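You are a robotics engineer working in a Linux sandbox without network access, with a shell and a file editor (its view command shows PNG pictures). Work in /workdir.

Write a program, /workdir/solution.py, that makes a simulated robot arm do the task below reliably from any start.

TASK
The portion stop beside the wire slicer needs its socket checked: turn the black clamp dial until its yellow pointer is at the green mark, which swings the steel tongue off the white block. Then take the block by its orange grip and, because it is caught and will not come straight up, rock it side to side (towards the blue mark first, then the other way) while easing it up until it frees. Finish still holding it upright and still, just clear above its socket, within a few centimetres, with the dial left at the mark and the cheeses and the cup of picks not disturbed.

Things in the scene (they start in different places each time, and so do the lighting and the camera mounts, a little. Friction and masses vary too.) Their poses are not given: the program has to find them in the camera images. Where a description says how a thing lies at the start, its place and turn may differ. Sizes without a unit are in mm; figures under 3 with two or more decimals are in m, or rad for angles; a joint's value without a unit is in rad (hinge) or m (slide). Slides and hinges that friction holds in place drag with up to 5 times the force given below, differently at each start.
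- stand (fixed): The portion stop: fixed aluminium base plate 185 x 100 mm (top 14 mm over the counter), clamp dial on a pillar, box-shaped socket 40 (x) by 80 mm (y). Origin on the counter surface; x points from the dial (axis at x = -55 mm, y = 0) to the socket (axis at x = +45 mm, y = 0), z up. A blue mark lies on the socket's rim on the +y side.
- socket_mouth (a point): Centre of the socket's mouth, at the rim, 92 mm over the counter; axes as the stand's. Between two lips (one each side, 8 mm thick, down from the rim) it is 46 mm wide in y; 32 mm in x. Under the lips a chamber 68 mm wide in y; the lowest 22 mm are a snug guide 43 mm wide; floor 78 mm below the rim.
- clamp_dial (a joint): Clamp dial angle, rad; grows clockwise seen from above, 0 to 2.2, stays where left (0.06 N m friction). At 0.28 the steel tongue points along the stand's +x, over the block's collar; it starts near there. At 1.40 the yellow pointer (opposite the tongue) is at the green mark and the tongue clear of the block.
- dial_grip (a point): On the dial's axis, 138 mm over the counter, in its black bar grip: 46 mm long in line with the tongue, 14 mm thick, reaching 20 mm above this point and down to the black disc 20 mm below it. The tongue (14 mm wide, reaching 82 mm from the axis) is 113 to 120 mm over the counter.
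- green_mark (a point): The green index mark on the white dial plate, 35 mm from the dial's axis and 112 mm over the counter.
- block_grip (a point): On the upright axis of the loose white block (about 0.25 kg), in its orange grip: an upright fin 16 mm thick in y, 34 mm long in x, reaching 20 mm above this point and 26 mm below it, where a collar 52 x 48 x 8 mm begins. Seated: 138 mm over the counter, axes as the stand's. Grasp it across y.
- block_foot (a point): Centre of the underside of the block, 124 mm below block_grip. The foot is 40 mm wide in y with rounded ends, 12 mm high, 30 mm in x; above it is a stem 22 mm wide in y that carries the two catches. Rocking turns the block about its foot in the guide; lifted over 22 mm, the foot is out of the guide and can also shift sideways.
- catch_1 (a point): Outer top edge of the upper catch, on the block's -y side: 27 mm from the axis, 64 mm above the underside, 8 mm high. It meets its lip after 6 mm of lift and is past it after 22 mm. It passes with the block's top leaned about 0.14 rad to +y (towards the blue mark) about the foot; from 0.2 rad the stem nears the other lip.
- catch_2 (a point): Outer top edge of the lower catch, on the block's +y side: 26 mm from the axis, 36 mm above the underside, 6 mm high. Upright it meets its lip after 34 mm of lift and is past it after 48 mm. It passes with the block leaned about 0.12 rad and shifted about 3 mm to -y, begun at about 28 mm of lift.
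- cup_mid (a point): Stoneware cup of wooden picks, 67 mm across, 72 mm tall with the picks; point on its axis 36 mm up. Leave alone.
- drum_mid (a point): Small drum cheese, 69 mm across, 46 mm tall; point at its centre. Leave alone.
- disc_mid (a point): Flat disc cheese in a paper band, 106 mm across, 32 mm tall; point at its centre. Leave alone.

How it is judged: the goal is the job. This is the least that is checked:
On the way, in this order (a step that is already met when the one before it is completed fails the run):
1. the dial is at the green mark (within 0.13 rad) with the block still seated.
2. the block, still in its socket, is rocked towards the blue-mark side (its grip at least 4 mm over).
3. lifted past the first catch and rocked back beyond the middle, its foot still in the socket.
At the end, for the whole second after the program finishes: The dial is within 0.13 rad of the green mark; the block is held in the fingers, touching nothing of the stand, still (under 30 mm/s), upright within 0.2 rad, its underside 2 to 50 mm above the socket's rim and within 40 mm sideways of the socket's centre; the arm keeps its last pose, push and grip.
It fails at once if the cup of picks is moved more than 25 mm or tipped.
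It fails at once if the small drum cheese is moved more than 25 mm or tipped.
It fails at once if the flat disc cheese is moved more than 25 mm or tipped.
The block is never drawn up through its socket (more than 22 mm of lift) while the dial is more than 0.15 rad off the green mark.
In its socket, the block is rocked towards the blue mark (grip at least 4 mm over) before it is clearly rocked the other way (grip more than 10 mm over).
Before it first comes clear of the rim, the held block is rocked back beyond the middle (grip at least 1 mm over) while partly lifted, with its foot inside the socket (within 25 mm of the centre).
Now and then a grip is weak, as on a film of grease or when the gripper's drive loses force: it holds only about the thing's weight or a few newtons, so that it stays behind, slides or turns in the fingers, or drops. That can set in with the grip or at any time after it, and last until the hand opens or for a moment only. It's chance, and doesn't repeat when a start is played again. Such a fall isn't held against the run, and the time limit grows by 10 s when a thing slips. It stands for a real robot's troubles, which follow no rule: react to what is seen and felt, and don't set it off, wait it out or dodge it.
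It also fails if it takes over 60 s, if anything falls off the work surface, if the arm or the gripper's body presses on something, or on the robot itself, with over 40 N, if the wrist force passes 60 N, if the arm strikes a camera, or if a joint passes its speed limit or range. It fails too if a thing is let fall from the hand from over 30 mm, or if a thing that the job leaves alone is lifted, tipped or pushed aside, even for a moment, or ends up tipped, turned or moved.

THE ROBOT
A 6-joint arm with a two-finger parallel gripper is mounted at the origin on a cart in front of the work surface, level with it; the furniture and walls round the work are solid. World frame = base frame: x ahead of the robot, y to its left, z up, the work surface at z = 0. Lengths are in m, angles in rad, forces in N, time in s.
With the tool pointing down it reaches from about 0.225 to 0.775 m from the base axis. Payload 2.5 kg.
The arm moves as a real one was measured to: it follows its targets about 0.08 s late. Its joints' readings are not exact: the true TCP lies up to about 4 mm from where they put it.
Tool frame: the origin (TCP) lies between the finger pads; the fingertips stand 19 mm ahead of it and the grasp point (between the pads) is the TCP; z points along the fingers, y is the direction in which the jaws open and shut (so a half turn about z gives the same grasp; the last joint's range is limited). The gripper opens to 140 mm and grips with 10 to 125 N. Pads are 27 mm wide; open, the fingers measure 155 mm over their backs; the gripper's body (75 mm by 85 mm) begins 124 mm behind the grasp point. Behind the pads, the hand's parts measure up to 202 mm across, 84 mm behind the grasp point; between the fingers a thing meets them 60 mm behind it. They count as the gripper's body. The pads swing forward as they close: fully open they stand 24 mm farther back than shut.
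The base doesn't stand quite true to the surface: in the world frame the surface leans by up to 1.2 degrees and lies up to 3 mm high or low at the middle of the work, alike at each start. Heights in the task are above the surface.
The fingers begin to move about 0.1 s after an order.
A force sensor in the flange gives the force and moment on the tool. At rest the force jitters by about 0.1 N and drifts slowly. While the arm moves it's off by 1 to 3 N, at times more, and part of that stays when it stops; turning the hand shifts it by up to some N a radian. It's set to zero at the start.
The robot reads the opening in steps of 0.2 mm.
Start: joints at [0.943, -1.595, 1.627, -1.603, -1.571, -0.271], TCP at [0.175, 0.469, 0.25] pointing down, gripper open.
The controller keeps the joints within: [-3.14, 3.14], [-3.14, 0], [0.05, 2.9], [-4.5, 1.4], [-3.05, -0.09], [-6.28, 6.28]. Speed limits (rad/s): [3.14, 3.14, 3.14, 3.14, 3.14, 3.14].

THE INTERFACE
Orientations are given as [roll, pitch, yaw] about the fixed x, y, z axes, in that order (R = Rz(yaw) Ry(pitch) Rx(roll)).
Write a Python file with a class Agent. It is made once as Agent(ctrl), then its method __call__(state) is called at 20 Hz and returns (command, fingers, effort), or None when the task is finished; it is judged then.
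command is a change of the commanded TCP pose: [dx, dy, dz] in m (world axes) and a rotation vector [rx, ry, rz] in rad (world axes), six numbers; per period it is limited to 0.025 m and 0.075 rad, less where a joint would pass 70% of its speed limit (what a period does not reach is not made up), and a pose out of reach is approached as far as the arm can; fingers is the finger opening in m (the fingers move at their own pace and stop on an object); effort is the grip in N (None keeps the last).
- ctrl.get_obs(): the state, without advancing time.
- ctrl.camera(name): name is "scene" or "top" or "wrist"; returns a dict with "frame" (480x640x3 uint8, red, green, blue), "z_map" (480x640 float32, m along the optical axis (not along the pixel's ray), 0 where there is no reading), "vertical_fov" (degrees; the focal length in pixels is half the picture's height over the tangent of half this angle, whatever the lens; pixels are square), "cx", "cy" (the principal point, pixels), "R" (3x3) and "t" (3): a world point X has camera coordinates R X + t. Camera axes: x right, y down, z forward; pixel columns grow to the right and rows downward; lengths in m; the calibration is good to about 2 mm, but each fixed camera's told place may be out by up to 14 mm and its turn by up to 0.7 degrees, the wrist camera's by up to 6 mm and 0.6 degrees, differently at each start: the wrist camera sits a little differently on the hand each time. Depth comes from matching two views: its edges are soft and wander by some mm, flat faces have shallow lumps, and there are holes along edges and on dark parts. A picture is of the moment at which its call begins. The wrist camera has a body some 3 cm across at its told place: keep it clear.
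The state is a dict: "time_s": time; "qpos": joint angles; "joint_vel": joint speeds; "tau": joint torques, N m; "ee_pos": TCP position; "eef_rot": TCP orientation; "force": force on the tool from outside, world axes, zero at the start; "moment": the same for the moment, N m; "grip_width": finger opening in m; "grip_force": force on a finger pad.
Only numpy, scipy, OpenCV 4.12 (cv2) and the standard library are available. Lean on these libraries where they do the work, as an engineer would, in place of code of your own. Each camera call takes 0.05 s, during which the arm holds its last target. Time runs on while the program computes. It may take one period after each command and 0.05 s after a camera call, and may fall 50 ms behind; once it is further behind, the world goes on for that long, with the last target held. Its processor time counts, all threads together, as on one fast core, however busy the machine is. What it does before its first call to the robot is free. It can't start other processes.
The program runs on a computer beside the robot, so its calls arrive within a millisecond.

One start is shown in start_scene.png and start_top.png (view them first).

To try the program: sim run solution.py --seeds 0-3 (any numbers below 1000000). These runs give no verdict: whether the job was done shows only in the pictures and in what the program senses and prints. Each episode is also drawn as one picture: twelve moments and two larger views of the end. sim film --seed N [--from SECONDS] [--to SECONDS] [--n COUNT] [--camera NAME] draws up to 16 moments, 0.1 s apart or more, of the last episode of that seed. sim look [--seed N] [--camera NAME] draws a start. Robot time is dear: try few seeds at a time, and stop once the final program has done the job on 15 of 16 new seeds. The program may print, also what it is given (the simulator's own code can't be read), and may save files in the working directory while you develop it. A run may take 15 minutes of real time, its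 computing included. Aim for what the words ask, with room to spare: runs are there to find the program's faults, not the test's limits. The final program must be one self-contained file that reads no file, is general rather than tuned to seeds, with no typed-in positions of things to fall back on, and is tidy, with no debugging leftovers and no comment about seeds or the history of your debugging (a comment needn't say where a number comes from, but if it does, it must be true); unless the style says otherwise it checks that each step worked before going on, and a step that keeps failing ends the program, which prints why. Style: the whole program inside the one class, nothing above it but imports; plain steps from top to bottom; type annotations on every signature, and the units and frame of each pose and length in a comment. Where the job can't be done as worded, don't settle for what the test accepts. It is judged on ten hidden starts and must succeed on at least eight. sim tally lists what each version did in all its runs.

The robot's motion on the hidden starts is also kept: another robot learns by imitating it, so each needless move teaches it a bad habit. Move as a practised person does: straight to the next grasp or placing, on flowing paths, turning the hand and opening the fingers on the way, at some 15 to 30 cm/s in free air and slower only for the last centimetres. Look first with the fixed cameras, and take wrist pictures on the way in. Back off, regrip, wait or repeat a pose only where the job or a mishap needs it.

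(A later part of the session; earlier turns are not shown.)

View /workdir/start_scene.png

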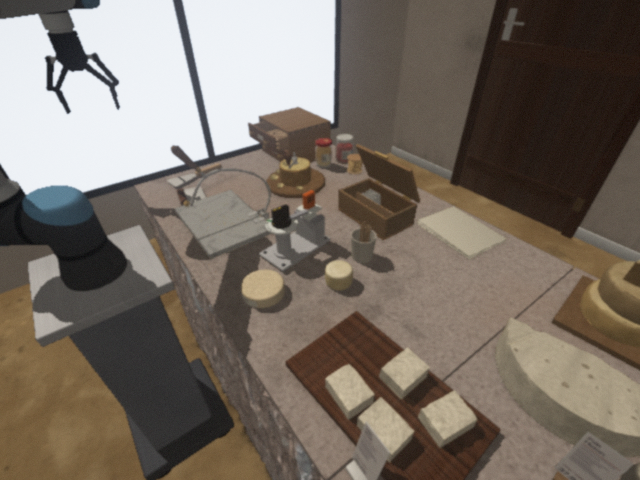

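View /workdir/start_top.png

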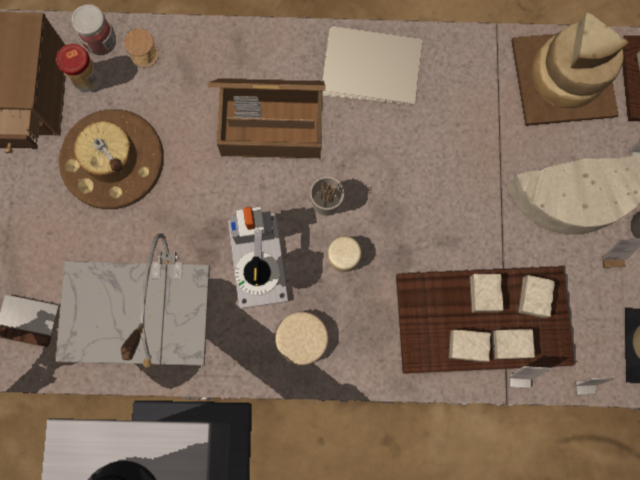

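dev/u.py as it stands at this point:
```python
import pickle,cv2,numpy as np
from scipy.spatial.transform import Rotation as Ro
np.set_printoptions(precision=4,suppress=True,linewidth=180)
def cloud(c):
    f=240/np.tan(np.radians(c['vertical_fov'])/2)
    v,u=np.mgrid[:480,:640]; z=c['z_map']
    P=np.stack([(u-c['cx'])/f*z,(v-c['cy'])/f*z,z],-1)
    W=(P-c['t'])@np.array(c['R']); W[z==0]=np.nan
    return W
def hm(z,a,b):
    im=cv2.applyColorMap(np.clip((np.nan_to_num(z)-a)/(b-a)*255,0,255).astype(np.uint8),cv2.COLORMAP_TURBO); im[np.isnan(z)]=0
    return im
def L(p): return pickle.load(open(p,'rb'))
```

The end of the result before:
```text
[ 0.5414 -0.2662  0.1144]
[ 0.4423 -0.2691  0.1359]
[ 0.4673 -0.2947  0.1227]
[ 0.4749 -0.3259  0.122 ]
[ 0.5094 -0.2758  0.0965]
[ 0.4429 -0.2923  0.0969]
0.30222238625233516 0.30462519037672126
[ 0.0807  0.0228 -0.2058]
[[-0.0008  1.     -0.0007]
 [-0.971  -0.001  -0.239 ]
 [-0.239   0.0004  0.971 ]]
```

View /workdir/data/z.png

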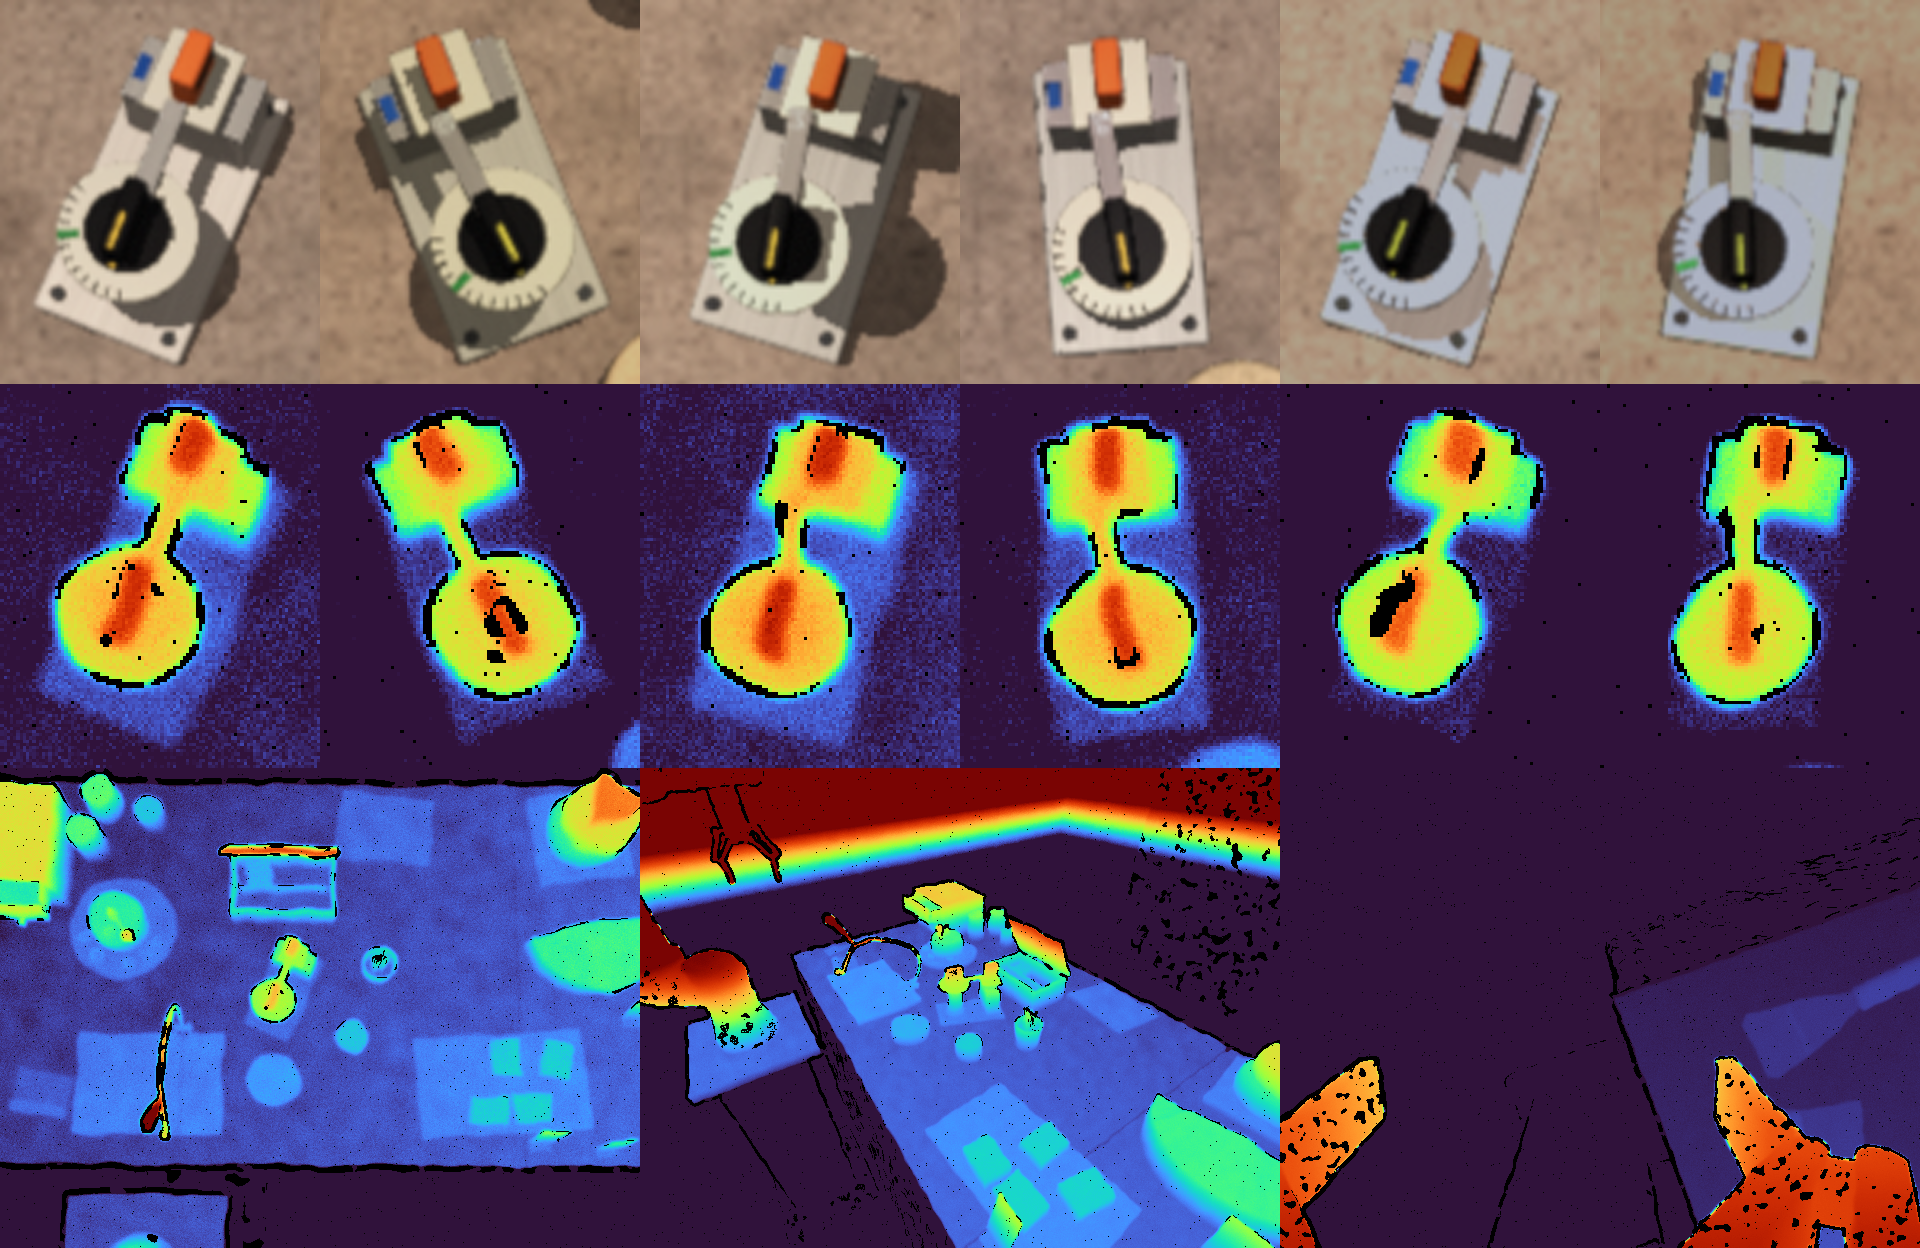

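```bash
cd /workdir; cat > dev/ex1.py <<'E'
import numpy as np, pickle, os, cv2
from scipy.spatial.transform import Rotation, Slerp
from scipy.interpolate import BPoly
class Agent:
    def __init__(s, ctrl):
        s.c=ctrl; s.g=s.run(); s.log=[]; s.pics=[]; s.open=.14; s.eff=20; s.speed=0
    def __call__(s, st):
        s.st=st; s.log.append((st,getattr(s,'pos',np.zeros(3)).copy()))
        r=next(s.g,None)
        if r is None: pickle.dump((s.log,s.pics),open('/workdir/data/ex_%d.pkl'%s.tag,'wb'))
        return r
    def cloud(s,c):
        f=240/np.tan(np.radians(c['vertical_fov'])/2)
        v,u=np.mgrid[:480,:640]; z=c['z_map']
        P=np.stack([(u-c['cx'])/f*z,(v-c['cy'])/f*z,z],-1)
        W=(P-c['t'])@np.array(c['R']); W[z==0]=np.nan
        return W
    def step(s,p,r):
        cmd=np.r_[p-s.pos,(r*s.rot.inv()).as_rotvec()]; s.pos=p; s.rot=r
        return cmd,s.open,s.eff
    def glide(s,pts,rot,vmax,vend=0):
        P=BPoly(np.array([s.pos,*pts])[:,None],[0,1])(np.linspace(0,1,200))
        a=np.r_[0,np.cumsum(np.linalg.norm(np.diff(P,axis=0),axis=1))]
        sl=Slerp([0,1],Rotation.concatenate([s.rot,rot])); d=0
        while d<a[-1]:
            s.speed=min(vmax,s.speed+.03,np.sqrt(vend**2+2*.4*(a[-1]-d)))
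            d=min(a[-1],d+s.speed*.05); u=d/a[-1]
            yield s.step(np.array([np.interp(d,a,P[:,k]) for k in range(3)]),sl(u*u*(3-2*u)))
        s.speed=vend
    def pic(s,n): s.pics.append((n,s.c.get_obs(),s.c.camera('wrist')))
    def hold(s,n):
        for _ in range(n): yield s.step(s.pos,s.rot)
    def run(s):
        s.pos=s.st['ee_pos'].copy(); s.rot=Rotation.from_euler('xyz',s.st['eef_rot'])
        c=s.c.camera('top'); W=s.cloud(c); Q=W[::6,::6].reshape(-1,3); Q=Q[np.abs(Q[:,2])<.05]
        A=np.c_[Q[:,:2],np.ones(len(Q))]; k=np.array([0,0,np.median(Q[:,2])])
        for t in (.02,.01,.006,.004,.004):
            m=np.abs(A@k-Q[:,2])<t; k=np.linalg.lstsq(A[m],Q[m,2],rcond=None)[0]
        h=W[...,2]-W[...,:2]@k[:2]-k[2]; hsv=cv2.cvtColor(c['frame'],cv2.COLOR_RGB2HSV)
        def blobs(m):
            n,l,stt,_=cv2.connectedComponentsWithStats(m.astype(np.uint8))
            return [W[l==i].mean(0) for i in range(1,n) if stt[i,4]>40]
        F=blobs((cv2.inRange(hsv,(4,150,90),(22,255,255))>0)&(h>.13)&(h<.175))
        D=blobs((hsv[...,2]<60)&(h>.1)&(h<.175))
        f,d=min(((f,d) for f in F for d in D),key=lambda p:abs(np.linalg.norm((p[0]-p[1])[:2])-.1))
        print(k,F,len(D),f,d); s.tag=int(d[0]*1e4)
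        yaw=np.arctan2(*(f-d)[1::-1]); R=Rotation.from_euler('xyz',[np.pi,0,yaw]); print(s.tag,yaw)
        s.open=.045
        g=np.r_[d[:2],.29]
        yield from s.glide([np.r_[(s.pos*.6+g*.4)[:2],.41],np.r_[d[:2],.43],g],R,.28,.15); s.pic('mv29')
        yield from s.glide([np.r_[d[:2],.24]],R,.15,.1); s.pic('mv24')
        yield from s.hold(10); s.pic('st24')
        yield from s.glide([np.r_[d[:2],.2]],R,.1); yield from s.hold(10); s.pic('st20')
        s.open=.03;yield from s.hold(10); s.pic('st20b')
        s.open=.016;yield from s.glide([np.r_[f[:2],.2]],R,.1); yield from s.hold(10); s.pic('blk')
E
sim run dev/ex1.py --seeds 1-4; ls data pics
```

```text
seed 1: ran (8.9 s)
  peaks (forces smoothed over 0.04 s; joint_speed as a share of its limit): {'wrist_N': 2.46, 'joint_speed': 0.29}
  printed:
    [-0.00998702 -0.00619181 -0.00442086] [array([ 0.51258606, -0.24490697,  0.14585357])] 7 [ 0.51258606 -0.24490697  0.14585357] [ 0.42096335 -0.27946151  0.12248138]
    4209 0.36064503655332864
seed 2: ran (9.0 s)
  peaks (forces smoothed over 0.04 s; joint_speed as a share of its limit): {'wrist_N': 2.21, 'joint_speed': 0.29}
  printed:
    [-0.00393915 -0.01045249  0.00264483] [array([ 0.5318785 , -0.31167335,  0.15505598])] 7 [ 0.5318785  -0.31167335  0.15505598] [ 0.43665256 -0.28203643  0.13887999]
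    4366 -0.3017250538127307
seed 3: ran (9.15 s)
  peaks (forces smoothed over 0.04 s; joint_speed as a share of its limit): {'wrist_N': 2.23, 'joint_speed': 0.29}
  printed:
    [-0.00995651 -0.02192317 -0.00354423] [array([ 0.54185691, -0.3181146 ,  0.15034197])] 6 [ 0.54185691 -0.3181146   0.15034197] [ 0.44329983 -0.32525577  0.13077553]
    4432 0.07233081067598272
seed 4: ran (8.95 s)
  peaks (forces smoothed over 0.04 s; joint_speed as a share of its limit): {'wrist_N': 2.51, 'joint_speed': 0.26}
  printed:
    [-0.01134502 -0.01249932 -0.01156012] [array([ 0.57560432, -0.28925924,  0.14069365])] 5 [ 0.57560432 -0.28925924  0.14069365] [ 0.48058328 -0.25795076  0.11870001]
    4805 -0.3182876180801201
seed 1 drawn, picture: /workdir/pics/film_10_1.png
seed 2 drawn, picture: /workdir/pics/film_10_2.png
seed 3 drawn, picture: /workdir/pics/film_10_3.png
seed 4 drawn, picture: /workdir/pics/film_10_4.png
4 run
data:
ex_4209.pkl
ex_4366.pkl
ex_4432.pkl
ex_4805.pkl
s0.pkl
s1.pkl
s2.pkl
s3.pkl
s4.pkl
s5.pkl
scene.png
top.png
w.png
z.png

pics:
film_10_1.png
film_10_2.png
film_10_3.png
film_10_4.png
```

```bash
cd /workdir/dev; python3 -c "
from u import *
rows=[]
for t in (4209,4805):
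    log,p=L(f'../data/ex_{t}.pkl'); im=[c['frame'][...,::-1] for n,s,c in p]
    rows+= [np.hstack(im[:3]),np.hstack([im[3],im[5],hm(cloud(p[3][2])[...,2],.08,.22)])]
cv2.imwrite('../data/z.png',np.vstack(rows))
for st,p in log[::4]: print(round(st['time_s'],2),st['ee_pos'],(st['ee_pos']-p)*1000,st['force'].round(2),st['moment'].round(3),st['grip_width'])
"
```

View /workdir/data/z.png

```text
0.0 [0.1746 0.4685 0.2502] [174.6375 468.5191 250.1989] [0. 0. 0.] [ 0.001 -0.002  0.009] 0.14007
0.25 [0.1772 0.4622 0.2534] [-2.6506  6.0902 -3.439 ] [-0.18  0.95  0.05] [0.125 0.02  0.002] 0.11776
0.45 [0.188  0.4368 0.2666] [-5.5849 13.256  -6.6544] [-0.28  2.5  -0.22] [0.133 0.03  0.006] 0.06762
0.65 [0.2066 0.393  0.2873] [-6.8759 16.7808 -7.2023] [0.37 0.65 0.18] [ 0.039 -0.009  0.002] 0.04508
0.85 [0.227  0.3448 0.3071] [-6.9585 17.067  -6.3143] [ 0.    2.37 -0.12] [ 0.034  0.013 -0.001] 0.04508
1.05 [0.2476 0.2957 0.3245] [-7.0426 17.2986 -5.5348] [0.64 2.74 0.9 ] [ 0.037 -0.001 -0.001] 0.04508
1.25 [0.2686 0.2461 0.3398] [-7.128  17.5073 -4.7911] [0.25 1.93 0.14] [0.04  0.018 0.002] 0.04508
1.45 [0.2897 0.1959 0.3528] [-7.2022 17.6878 -4.054 ] [ 1.23  2.47 -0.78] [ 0.077  0.031 -0.01 ] 0.04508
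1.65 [0.311  0.1454 0.3638] [-7.2743 17.8565 -3.3065] [-0.99  1.4   0.24] [ 0.076  0.016 -0.005] 0.04508
1.85 [0.3324 0.0944 0.3725] [-7.3263 17.9873 -2.5136] [ 0.67  4.32 -0.02] [ 0.11   0.022 -0.019] 0.04508
2.05 [0.354  0.0431 0.379 ] [-7.3543 18.0823 -1.6315] [-0.34  4.75  0.79] [ 0.128  0.027 -0.019] 0.04508
2.25 [ 0.3757 -0.0083  0.3828] [-7.4229 18.147  -0.6347] [-0.36  4.13 -0.  ] [ 0.162  0.003 -0.029] 0.04508
2.45 [ 0.3974 -0.0599  0.3835] [-7.4406 18.1436  0.6028] [0.69 4.57 1.02] [ 0.147 -0.001 -0.045] 0.04508
2.65 [ 0.4191 -0.1115  0.3804] [-7.4098 18.0165  2.2466] [0.54 5.09 1.67] [ 0.17   0.007 -0.046] 0.04508
2.85 [ 0.4405 -0.1624  0.3718] [-7.2349 17.5712  4.7413] [ 1.16  6.12 -0.02] [ 0.165 -0.011 -0.055] 0.04508
3.05 [ 0.4611 -0.2113  0.3541] [-6.517  15.8294  9.3634] [ 1.34  5.35 -1.23] [ 0.149 -0.049 -0.055] 0.04508
3.25 [ 0.4767 -0.2488  0.3212] [-2.774   6.6072 13.4018] [ 2.22  5.48 -0.56] [ 0.004 -0.087 -0.053] 0.04508
3.5 [ 0.4807 -0.2581  0.2848] [ 0.0998 -0.1571  9.7953] [1.77 6.2  1.17] [ 0.184 -0.044 -0.063] 0.04508
3.7 [ 0.4806 -0.258   0.2555] [ 0.0334 -0.0361 10.1046] [0.94 5.76 0.24] [ 0.171 -0.007 -0.056] 0.04508
3.95 [ 0.4805 -0.2579  0.2399] [-0.0506  0.0407 -0.0976] [1.28 6.23 0.11] [ 0.189 -0.022 -0.053] 0.04508
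4.15 [ 0.4806 -0.2579  0.24  ] [-0.0043  0.007  -0.0093] [1.37 6.09 0.08] [ 0.199 -0.019 -0.067] 0.04508
4.4 [ 0.4806 -0.258   0.2395] [ 0.0612 -0.0616  4.5268] [1.17 6.18 2.17] [ 0.206 -0.018 -0.074] 0.04508
4.6 [ 0.4806 -0.258   0.222 ] [ 0.0314 -0.0257  7.0276] [ 1.28  6.16 -0.4 ] [ 0.184 -0.012 -0.068] 0.04508
4.8 [ 0.4805 -0.2579  0.2037] [-0.0809  0.0684  3.5794] [1.74 4.95 0.12] [ 0.167 -0.027 -0.054] 0.04508
5.0 [ 0.4806 -0.2579  0.1999] [-0.0233  0.0158 -0.0508] [1.68 6.18 0.17] [ 0.196 -0.033 -0.058] 0.04508
5.2 [ 0.4806 -0.2579  0.2   ] [-0.0001  0.0031 -0.0015] [1.69 6.21 0.22] [ 0.194 -0.028 -0.062] 0.04508
5.45 [ 0.4806 -0.258   0.2   ] [-0.006  -0.     -0.0027] [ 1.57  6.41 -0.25] [ 0.194 -0.035 -0.062] 0.04508
5.65 [ 0.4806 -0.258   0.2   ] [-0.0032 -0.0027 -0.0015] [ 1.98  6.23 -0.14] [ 0.185 -0.024 -0.054] 0.0299
5.85 [ 0.4806 -0.2579  0.2   ] [-0.0029  0.0057 -0.0027] [1.61 6.39 0.21] [ 0.196 -0.021 -0.062] 0.0299
6.1 [ 0.4841 -0.2591  0.2   ] [-5.0791  1.7083  0.0427] [ 0.55  6.63 -0.2 ] [ 0.231  0.083 -0.055] 0.02001
6.3 [ 0.5015 -0.2649  0.2001] [-6.6566  2.1737  0.0724] [0.55 5.45 0.42] [ 0.175  0.005 -0.061] 0.0161
6.5 [ 0.5205 -0.2711  0.2   ] [-6.6478  2.1713  0.025 ] [ 1.12  6.3  -0.21] [ 0.17  -0.023 -0.053] 0.0161
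6.7 [ 0.5395 -0.2774  0.2   ] [-6.6473  2.174   0.0235] [ 1.8   5.23 -0.61] [ 0.166 -0.045 -0.058] 0.0161
6.9 [ 0.5585 -0.2836  0.2   ] [-6.6415  2.1778  0.0237] [2.21 6.17 0.12] [ 0.169 -0.025 -0.063] 0.0161
7.1 [ 0.574  -0.2887  0.2   ] [-1.6319  0.5242 -0.0167] [1.91 5.3  0.14] [ 0.142 -0.146 -0.067] 0.0161
7.3 [ 0.5756 -0.2893  0.1999] [ 0.0025  0.0023 -0.0683] [2.1  5.86 0.12] [ 0.183 -0.036 -0.057] 0.0161
7.5 [ 0.5756 -0.2893  0.2   ] [-0.0002 -0.0002 -0.006 ] [ 1.84  6.11 -0.04] [ 0.189 -0.037 -0.062] 0.0161
```

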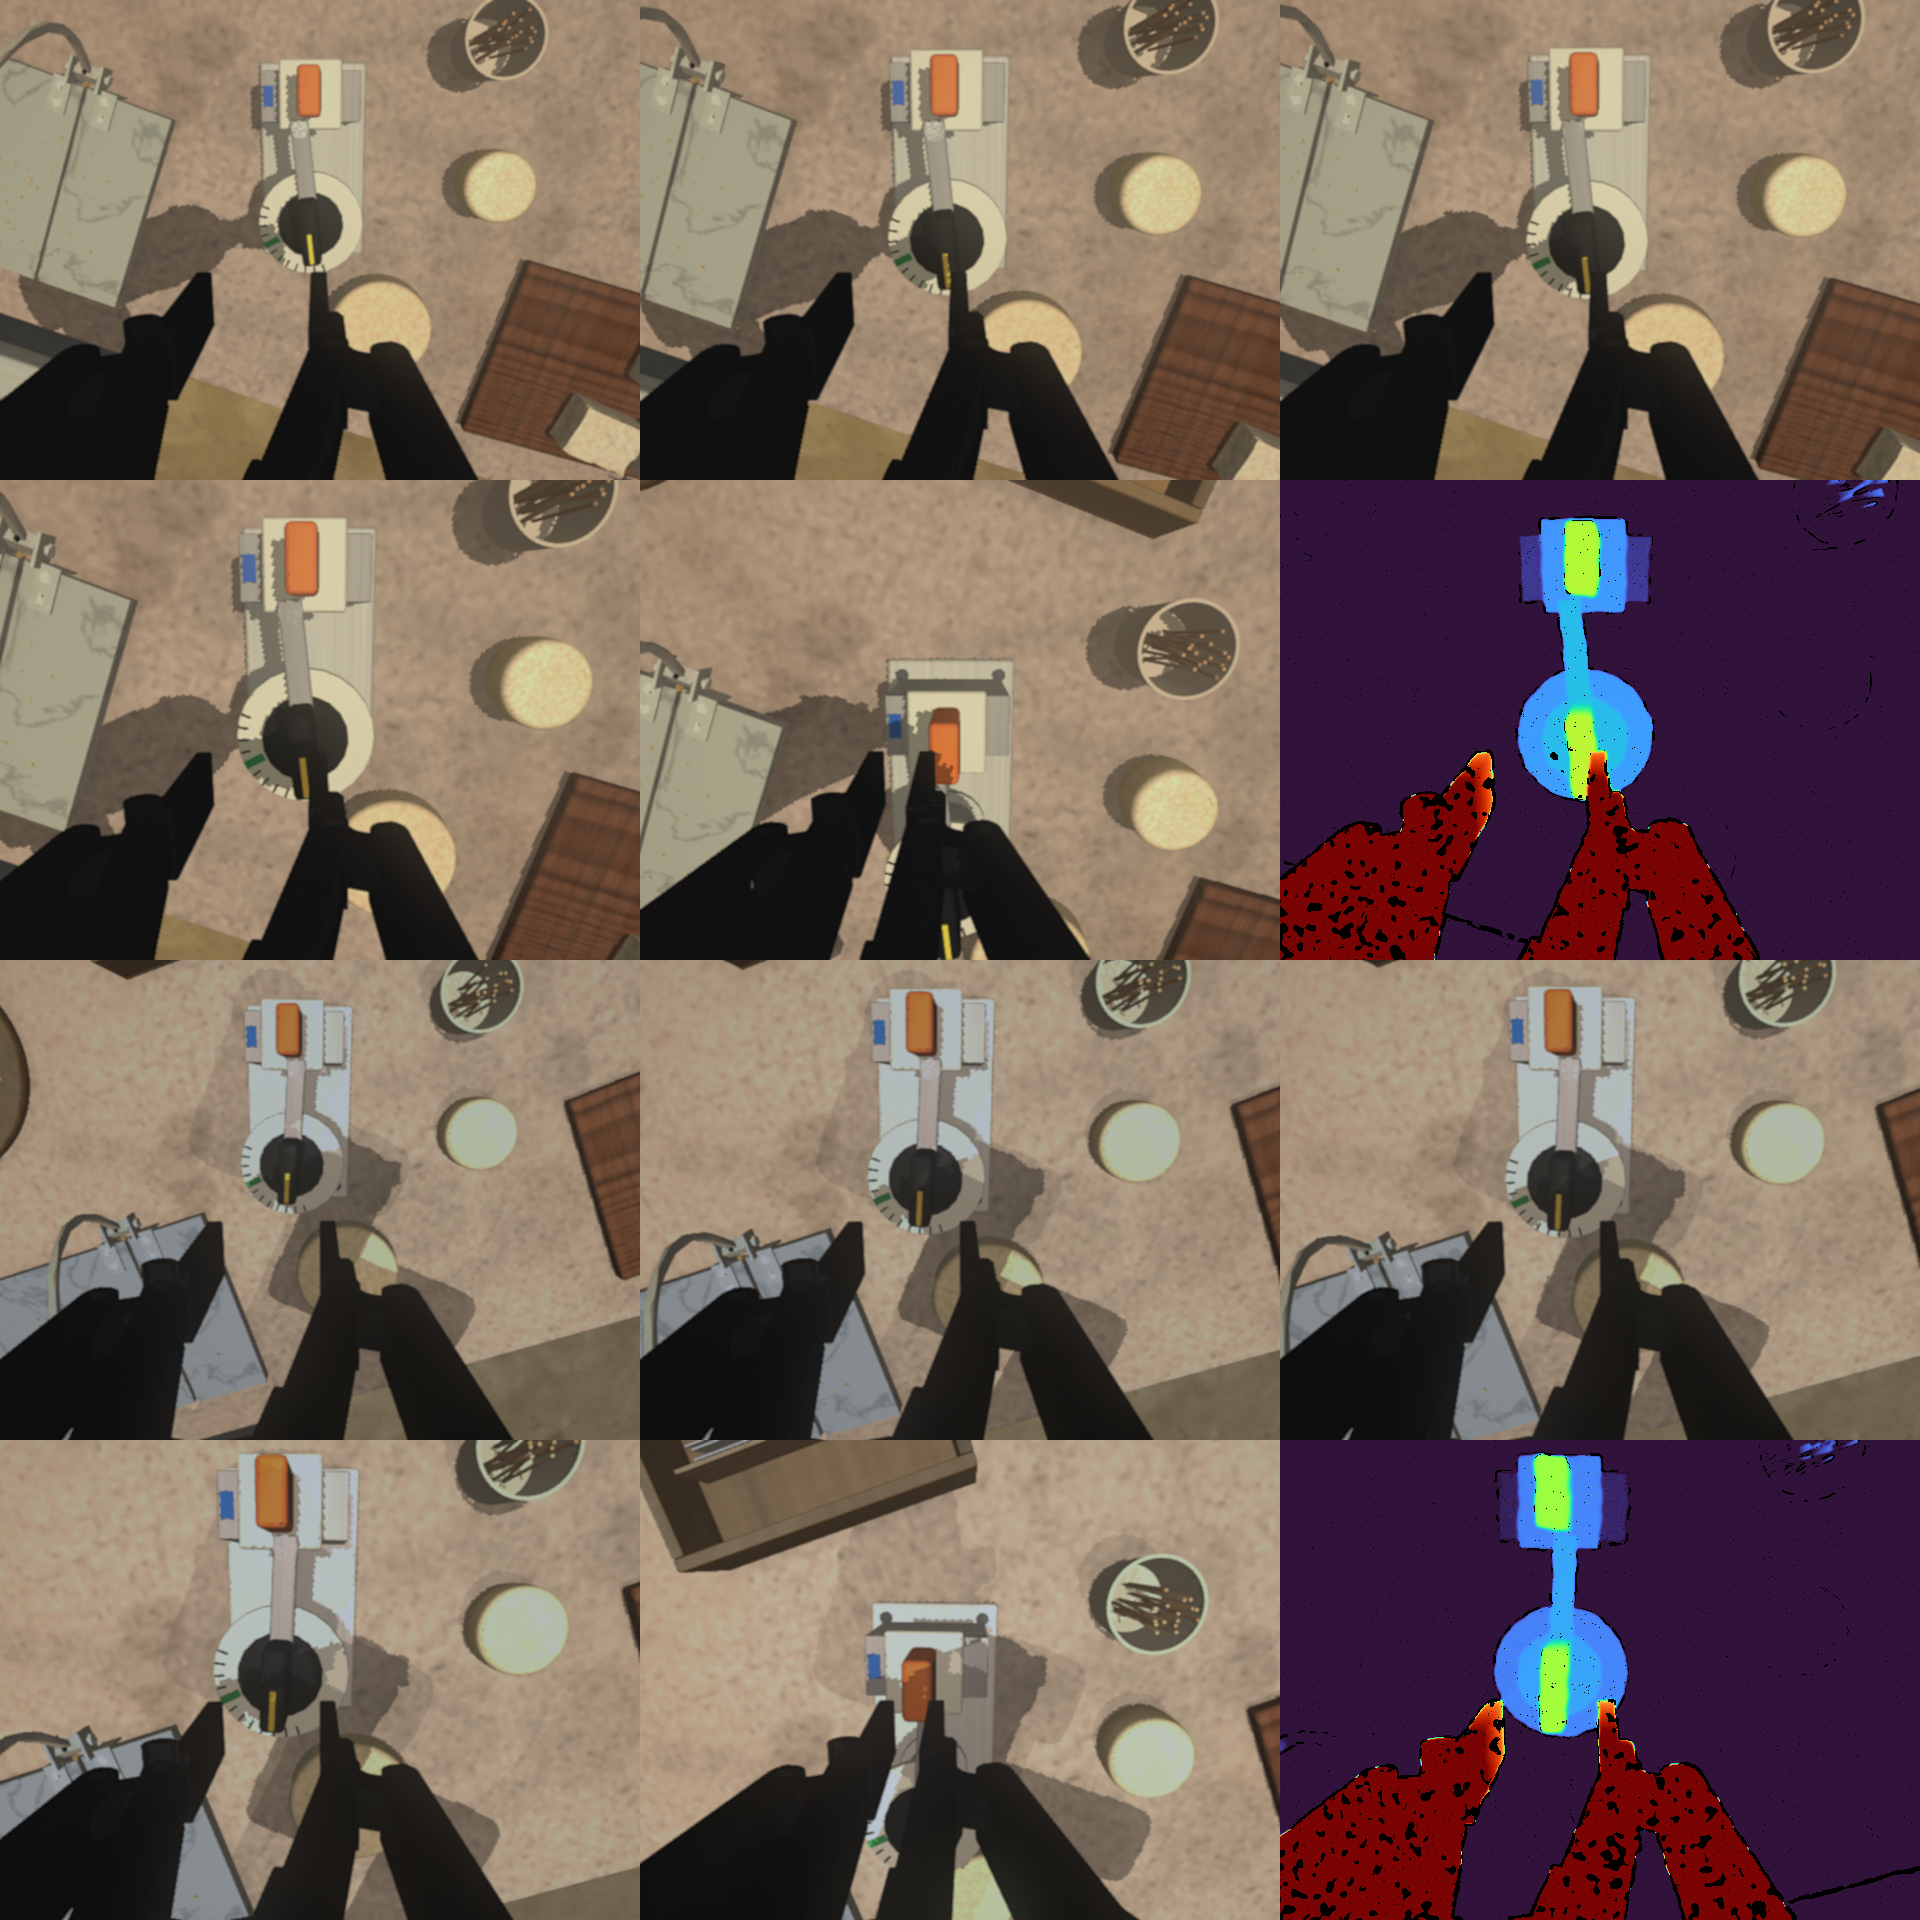

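```bash
cd /workdir/dev; cat > a1.py <<'E'
from u import *
def tool(c,st):
    R=Ro.from_euler('xyz',st['eef_rot']).as_matrix()
    return (cloud(c)-st['ee_pos'])@R
rows=[]
for t,sd in ((4209,1),(4366,2),(4432,3),(4805,4)):
    log,p=L(f'../data/ex_{t}.pkl'); d=L(f'../data/s{sd}.pkl'); p=[('start',d['st'],d['wrist'])]+p
    ims=[]
    for n,st,c in p:
        R=Ro.from_euler('xyz',st['eef_rot']).as_matrix(); cam=R.T@(-c['R'].T@c['t']-st['ee_pos'])
        W=cloud(c);Q=W[::4,::4].reshape(-1,3); Q=Q[np.abs(Q[:,2])<.03]
        A=np.c_[Q[:,:2]-[.48,-.28],np.ones(len(Q))]; k=np.array([0,0,np.median(Q[:,2])])
        for tt in (.01,.006,.004,.002,.002):
            m=np.abs(A@k-Q[:,2])<tt; k=np.linalg.lstsq(A[m],Q[m,2],rcond=None)[0]
        h=W[...,2]-(W[...,:2]-[.48,-.28])@k[:2]-k[2]
        hsv=cv2.cvtColor(c['frame'],cv2.COLOR_RGB2HSV)
        o=(cv2.inRange(hsv,(3,130,60),(22,255,255))>0)&(h>.152)
        print(t,n,cam*1000,k,np.std((A@k-Q[:,2])[m]).round(5),W[o].mean(0) if o.any() else 0,np.median(h[o]).round(4) if o.any() else 0)
        if n in('start','mv29','blk'):
            T=tool(c,st)*1000; m=(hsv[...,2]<45)&(T[...,2]<28)&(T[...,2]>-70)
            P=T[m]; im=np.zeros((400,640,3),np.uint8); w=st['grip_width']*500
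            for x,y,z in P:
                col=(0,255,0) if y>0 else (255,200,0)
                im[int(280+z*4),int(np.clip(100+x*4,0,639))]=col
                im[int(280+z*4),int(np.clip(430+(y-np.sign(y)*(w-15))*4,0,639))]=col
            for u in (154,46,370,490): im[::3,u]=(0,0,255)
            im[356,::3]=(0,0,255);im[260,::3]=(0,0,255)
            ims.append(im)
    rows.append(np.hstack(ims))
c=p[1][2]; rows.append(cv2.resize(np.hstack([c['frame'][240:330,190:350,::-1],hm(c['z_map'],.15,.27)[240:330,190:350]]),None,fx=6,fy=6,interpolation=0))
cv2.imwrite('../data/z.png',np.vstack(rows))
E
python3 a1.py
```

View /workdir/data/z.png

```text
4209 start [  80.6501   22.845  -205.7558] [-0.0042 -0.0224  0.0013] 0.00083 0 0
4209 mv29 [  80.6482   22.8489 -205.7575] [-0.0163 -0.016  -0.0056] 0.00086 [ 0.5168 -0.2588  0.1525] 0.1594
4209 mv24 [  80.6507   22.8469 -205.7596] [-0.0164 -0.0162 -0.0055] 0.00083 [ 0.508  -0.2626  0.1532] 0.1596
4209 st24 [  80.6518   22.85   -205.7587] [-0.0164 -0.0162 -0.0054] 0.00082 [ 0.5063 -0.2633  0.1535] 0.1595
4209 st20 [  80.6496   22.8466 -205.7537] [-0.0162 -0.0162 -0.0053] 0.00079 [ 0.506  -0.2635  0.1542] 0.1596
4209 st20b [  80.6509   22.8461 -205.7547] [-0.0163 -0.0162 -0.0053] 0.00078 [ 0.518  -0.2589  0.1529] 0.1595
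4209 blk [  80.6491   22.8475 -205.7608] [-0.0158 -0.0175 -0.0041] 0.00079 [ 0.5209 -0.2587  0.1548] 0.1595
4366 start [  80.6575   22.8532 -205.7492] [ 0.0029 -0.0227  0.0034] 0.00082 0 0
4366 mv29 [  80.6571   22.8464 -205.7518] [-0.0146 -0.0219 -0.0056] 0.00086 [ 0.5146 -0.3184  0.1533] 0.1589
4366 mv24 [  80.6544   22.8516 -205.7544] [-0.0145 -0.0219 -0.0056] 0.00082 [ 0.515  -0.3179  0.1532] 0.1588
4366 st24 [  80.6591   22.8476 -205.7481] [-0.0145 -0.0218 -0.0056] 0.00081 [ 0.5152 -0.3179  0.1532] 0.1589
4366 st20 [  80.6589   22.8485 -205.7521] [-0.0146 -0.0217 -0.0056] 0.00079 [ 0.5152 -0.3175  0.1533] 0.1589
4366 st20b [  80.6589   22.8485 -205.7522] [-0.0146 -0.0219 -0.0056] 0.00078 [ 0.5152 -0.3175  0.1533] 0.1589
4366 blk [  80.656    22.8506 -205.7481] [-0.0143 -0.0224 -0.0048] 0.00078 [ 0.5256 -0.3181  0.1597] 0.1593
4432 start [  80.651    22.8496 -205.7576] [-0.007  -0.0234  0.0053] 0.00083 0 0
4432 mv29 [  80.6475   22.8454 -205.7701] [-0.0165 -0.0129 -0.0008] 0.00085 [ 0.5253 -0.3106  0.1572] 0.1587
4432 mv24 [  80.6508   22.8407 -205.7602] [-0.0166 -0.0127 -0.0009] 0.00081 [ 0.5256 -0.3105  0.1572] 0.1588
4432 st24 [  80.6491   22.841  -205.758 ] [-0.0168 -0.013  -0.0009] 0.00081 [ 0.5256 -0.3106  0.1572] 0.1588
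4432 st20 [  80.6508   22.8435 -205.7598] [-0.0165 -0.0129 -0.001 ] 0.00079 [ 0.5279 -0.3104  0.157 ] 0.1587
4432 st20b [  80.6536   22.845  -205.7534] [-0.0166 -0.0128 -0.001 ] 0.00079 [ 0.528  -0.3106  0.1571] 0.1588
4432 blk [  80.651    22.8489 -205.7519] [-0.0163 -0.0137  0.0002] 0.00079 [ 0.5446 -0.3108  0.1587] 0.1586
4805 start [  80.6479   22.8471 -205.7559] [-0.0036 -0.0238 -0.0016] 0.00084 0 0
4805 mv29 [  80.6476   22.8547 -205.7479] [-0.0152 -0.0153 -0.0088] 0.00088 [ 0.5743 -0.2897  0.1486] 0.159
4805 mv24 [  80.6459   22.8511 -205.7641] [-0.0152 -0.0152 -0.0088] 0.00082 [ 0.5727 -0.2891  0.1486] 0.159
4805 st24 [  80.6495   22.8547 -205.7509] [-0.0152 -0.0153 -0.0088] 0.00082 [ 0.573  -0.2891  0.1486] 0.159
4805 st20 [  80.6499   22.8468 -205.7573] [-0.0152 -0.0153 -0.0088] 0.00078 [ 0.5733 -0.2891  0.1487] 0.1591
4805 st20b [  80.6493   22.8481 -205.7573] [-0.0151 -0.0154 -0.0088] 0.00079 [ 0.5731 -0.2889  0.1487] 0.159
4805 blk [  80.6491   22.8552 -205.7583] [-0.0151 -0.0157 -0.0076] 0.00078 [ 0.5878 -0.2944  0.1506] 0.159
```

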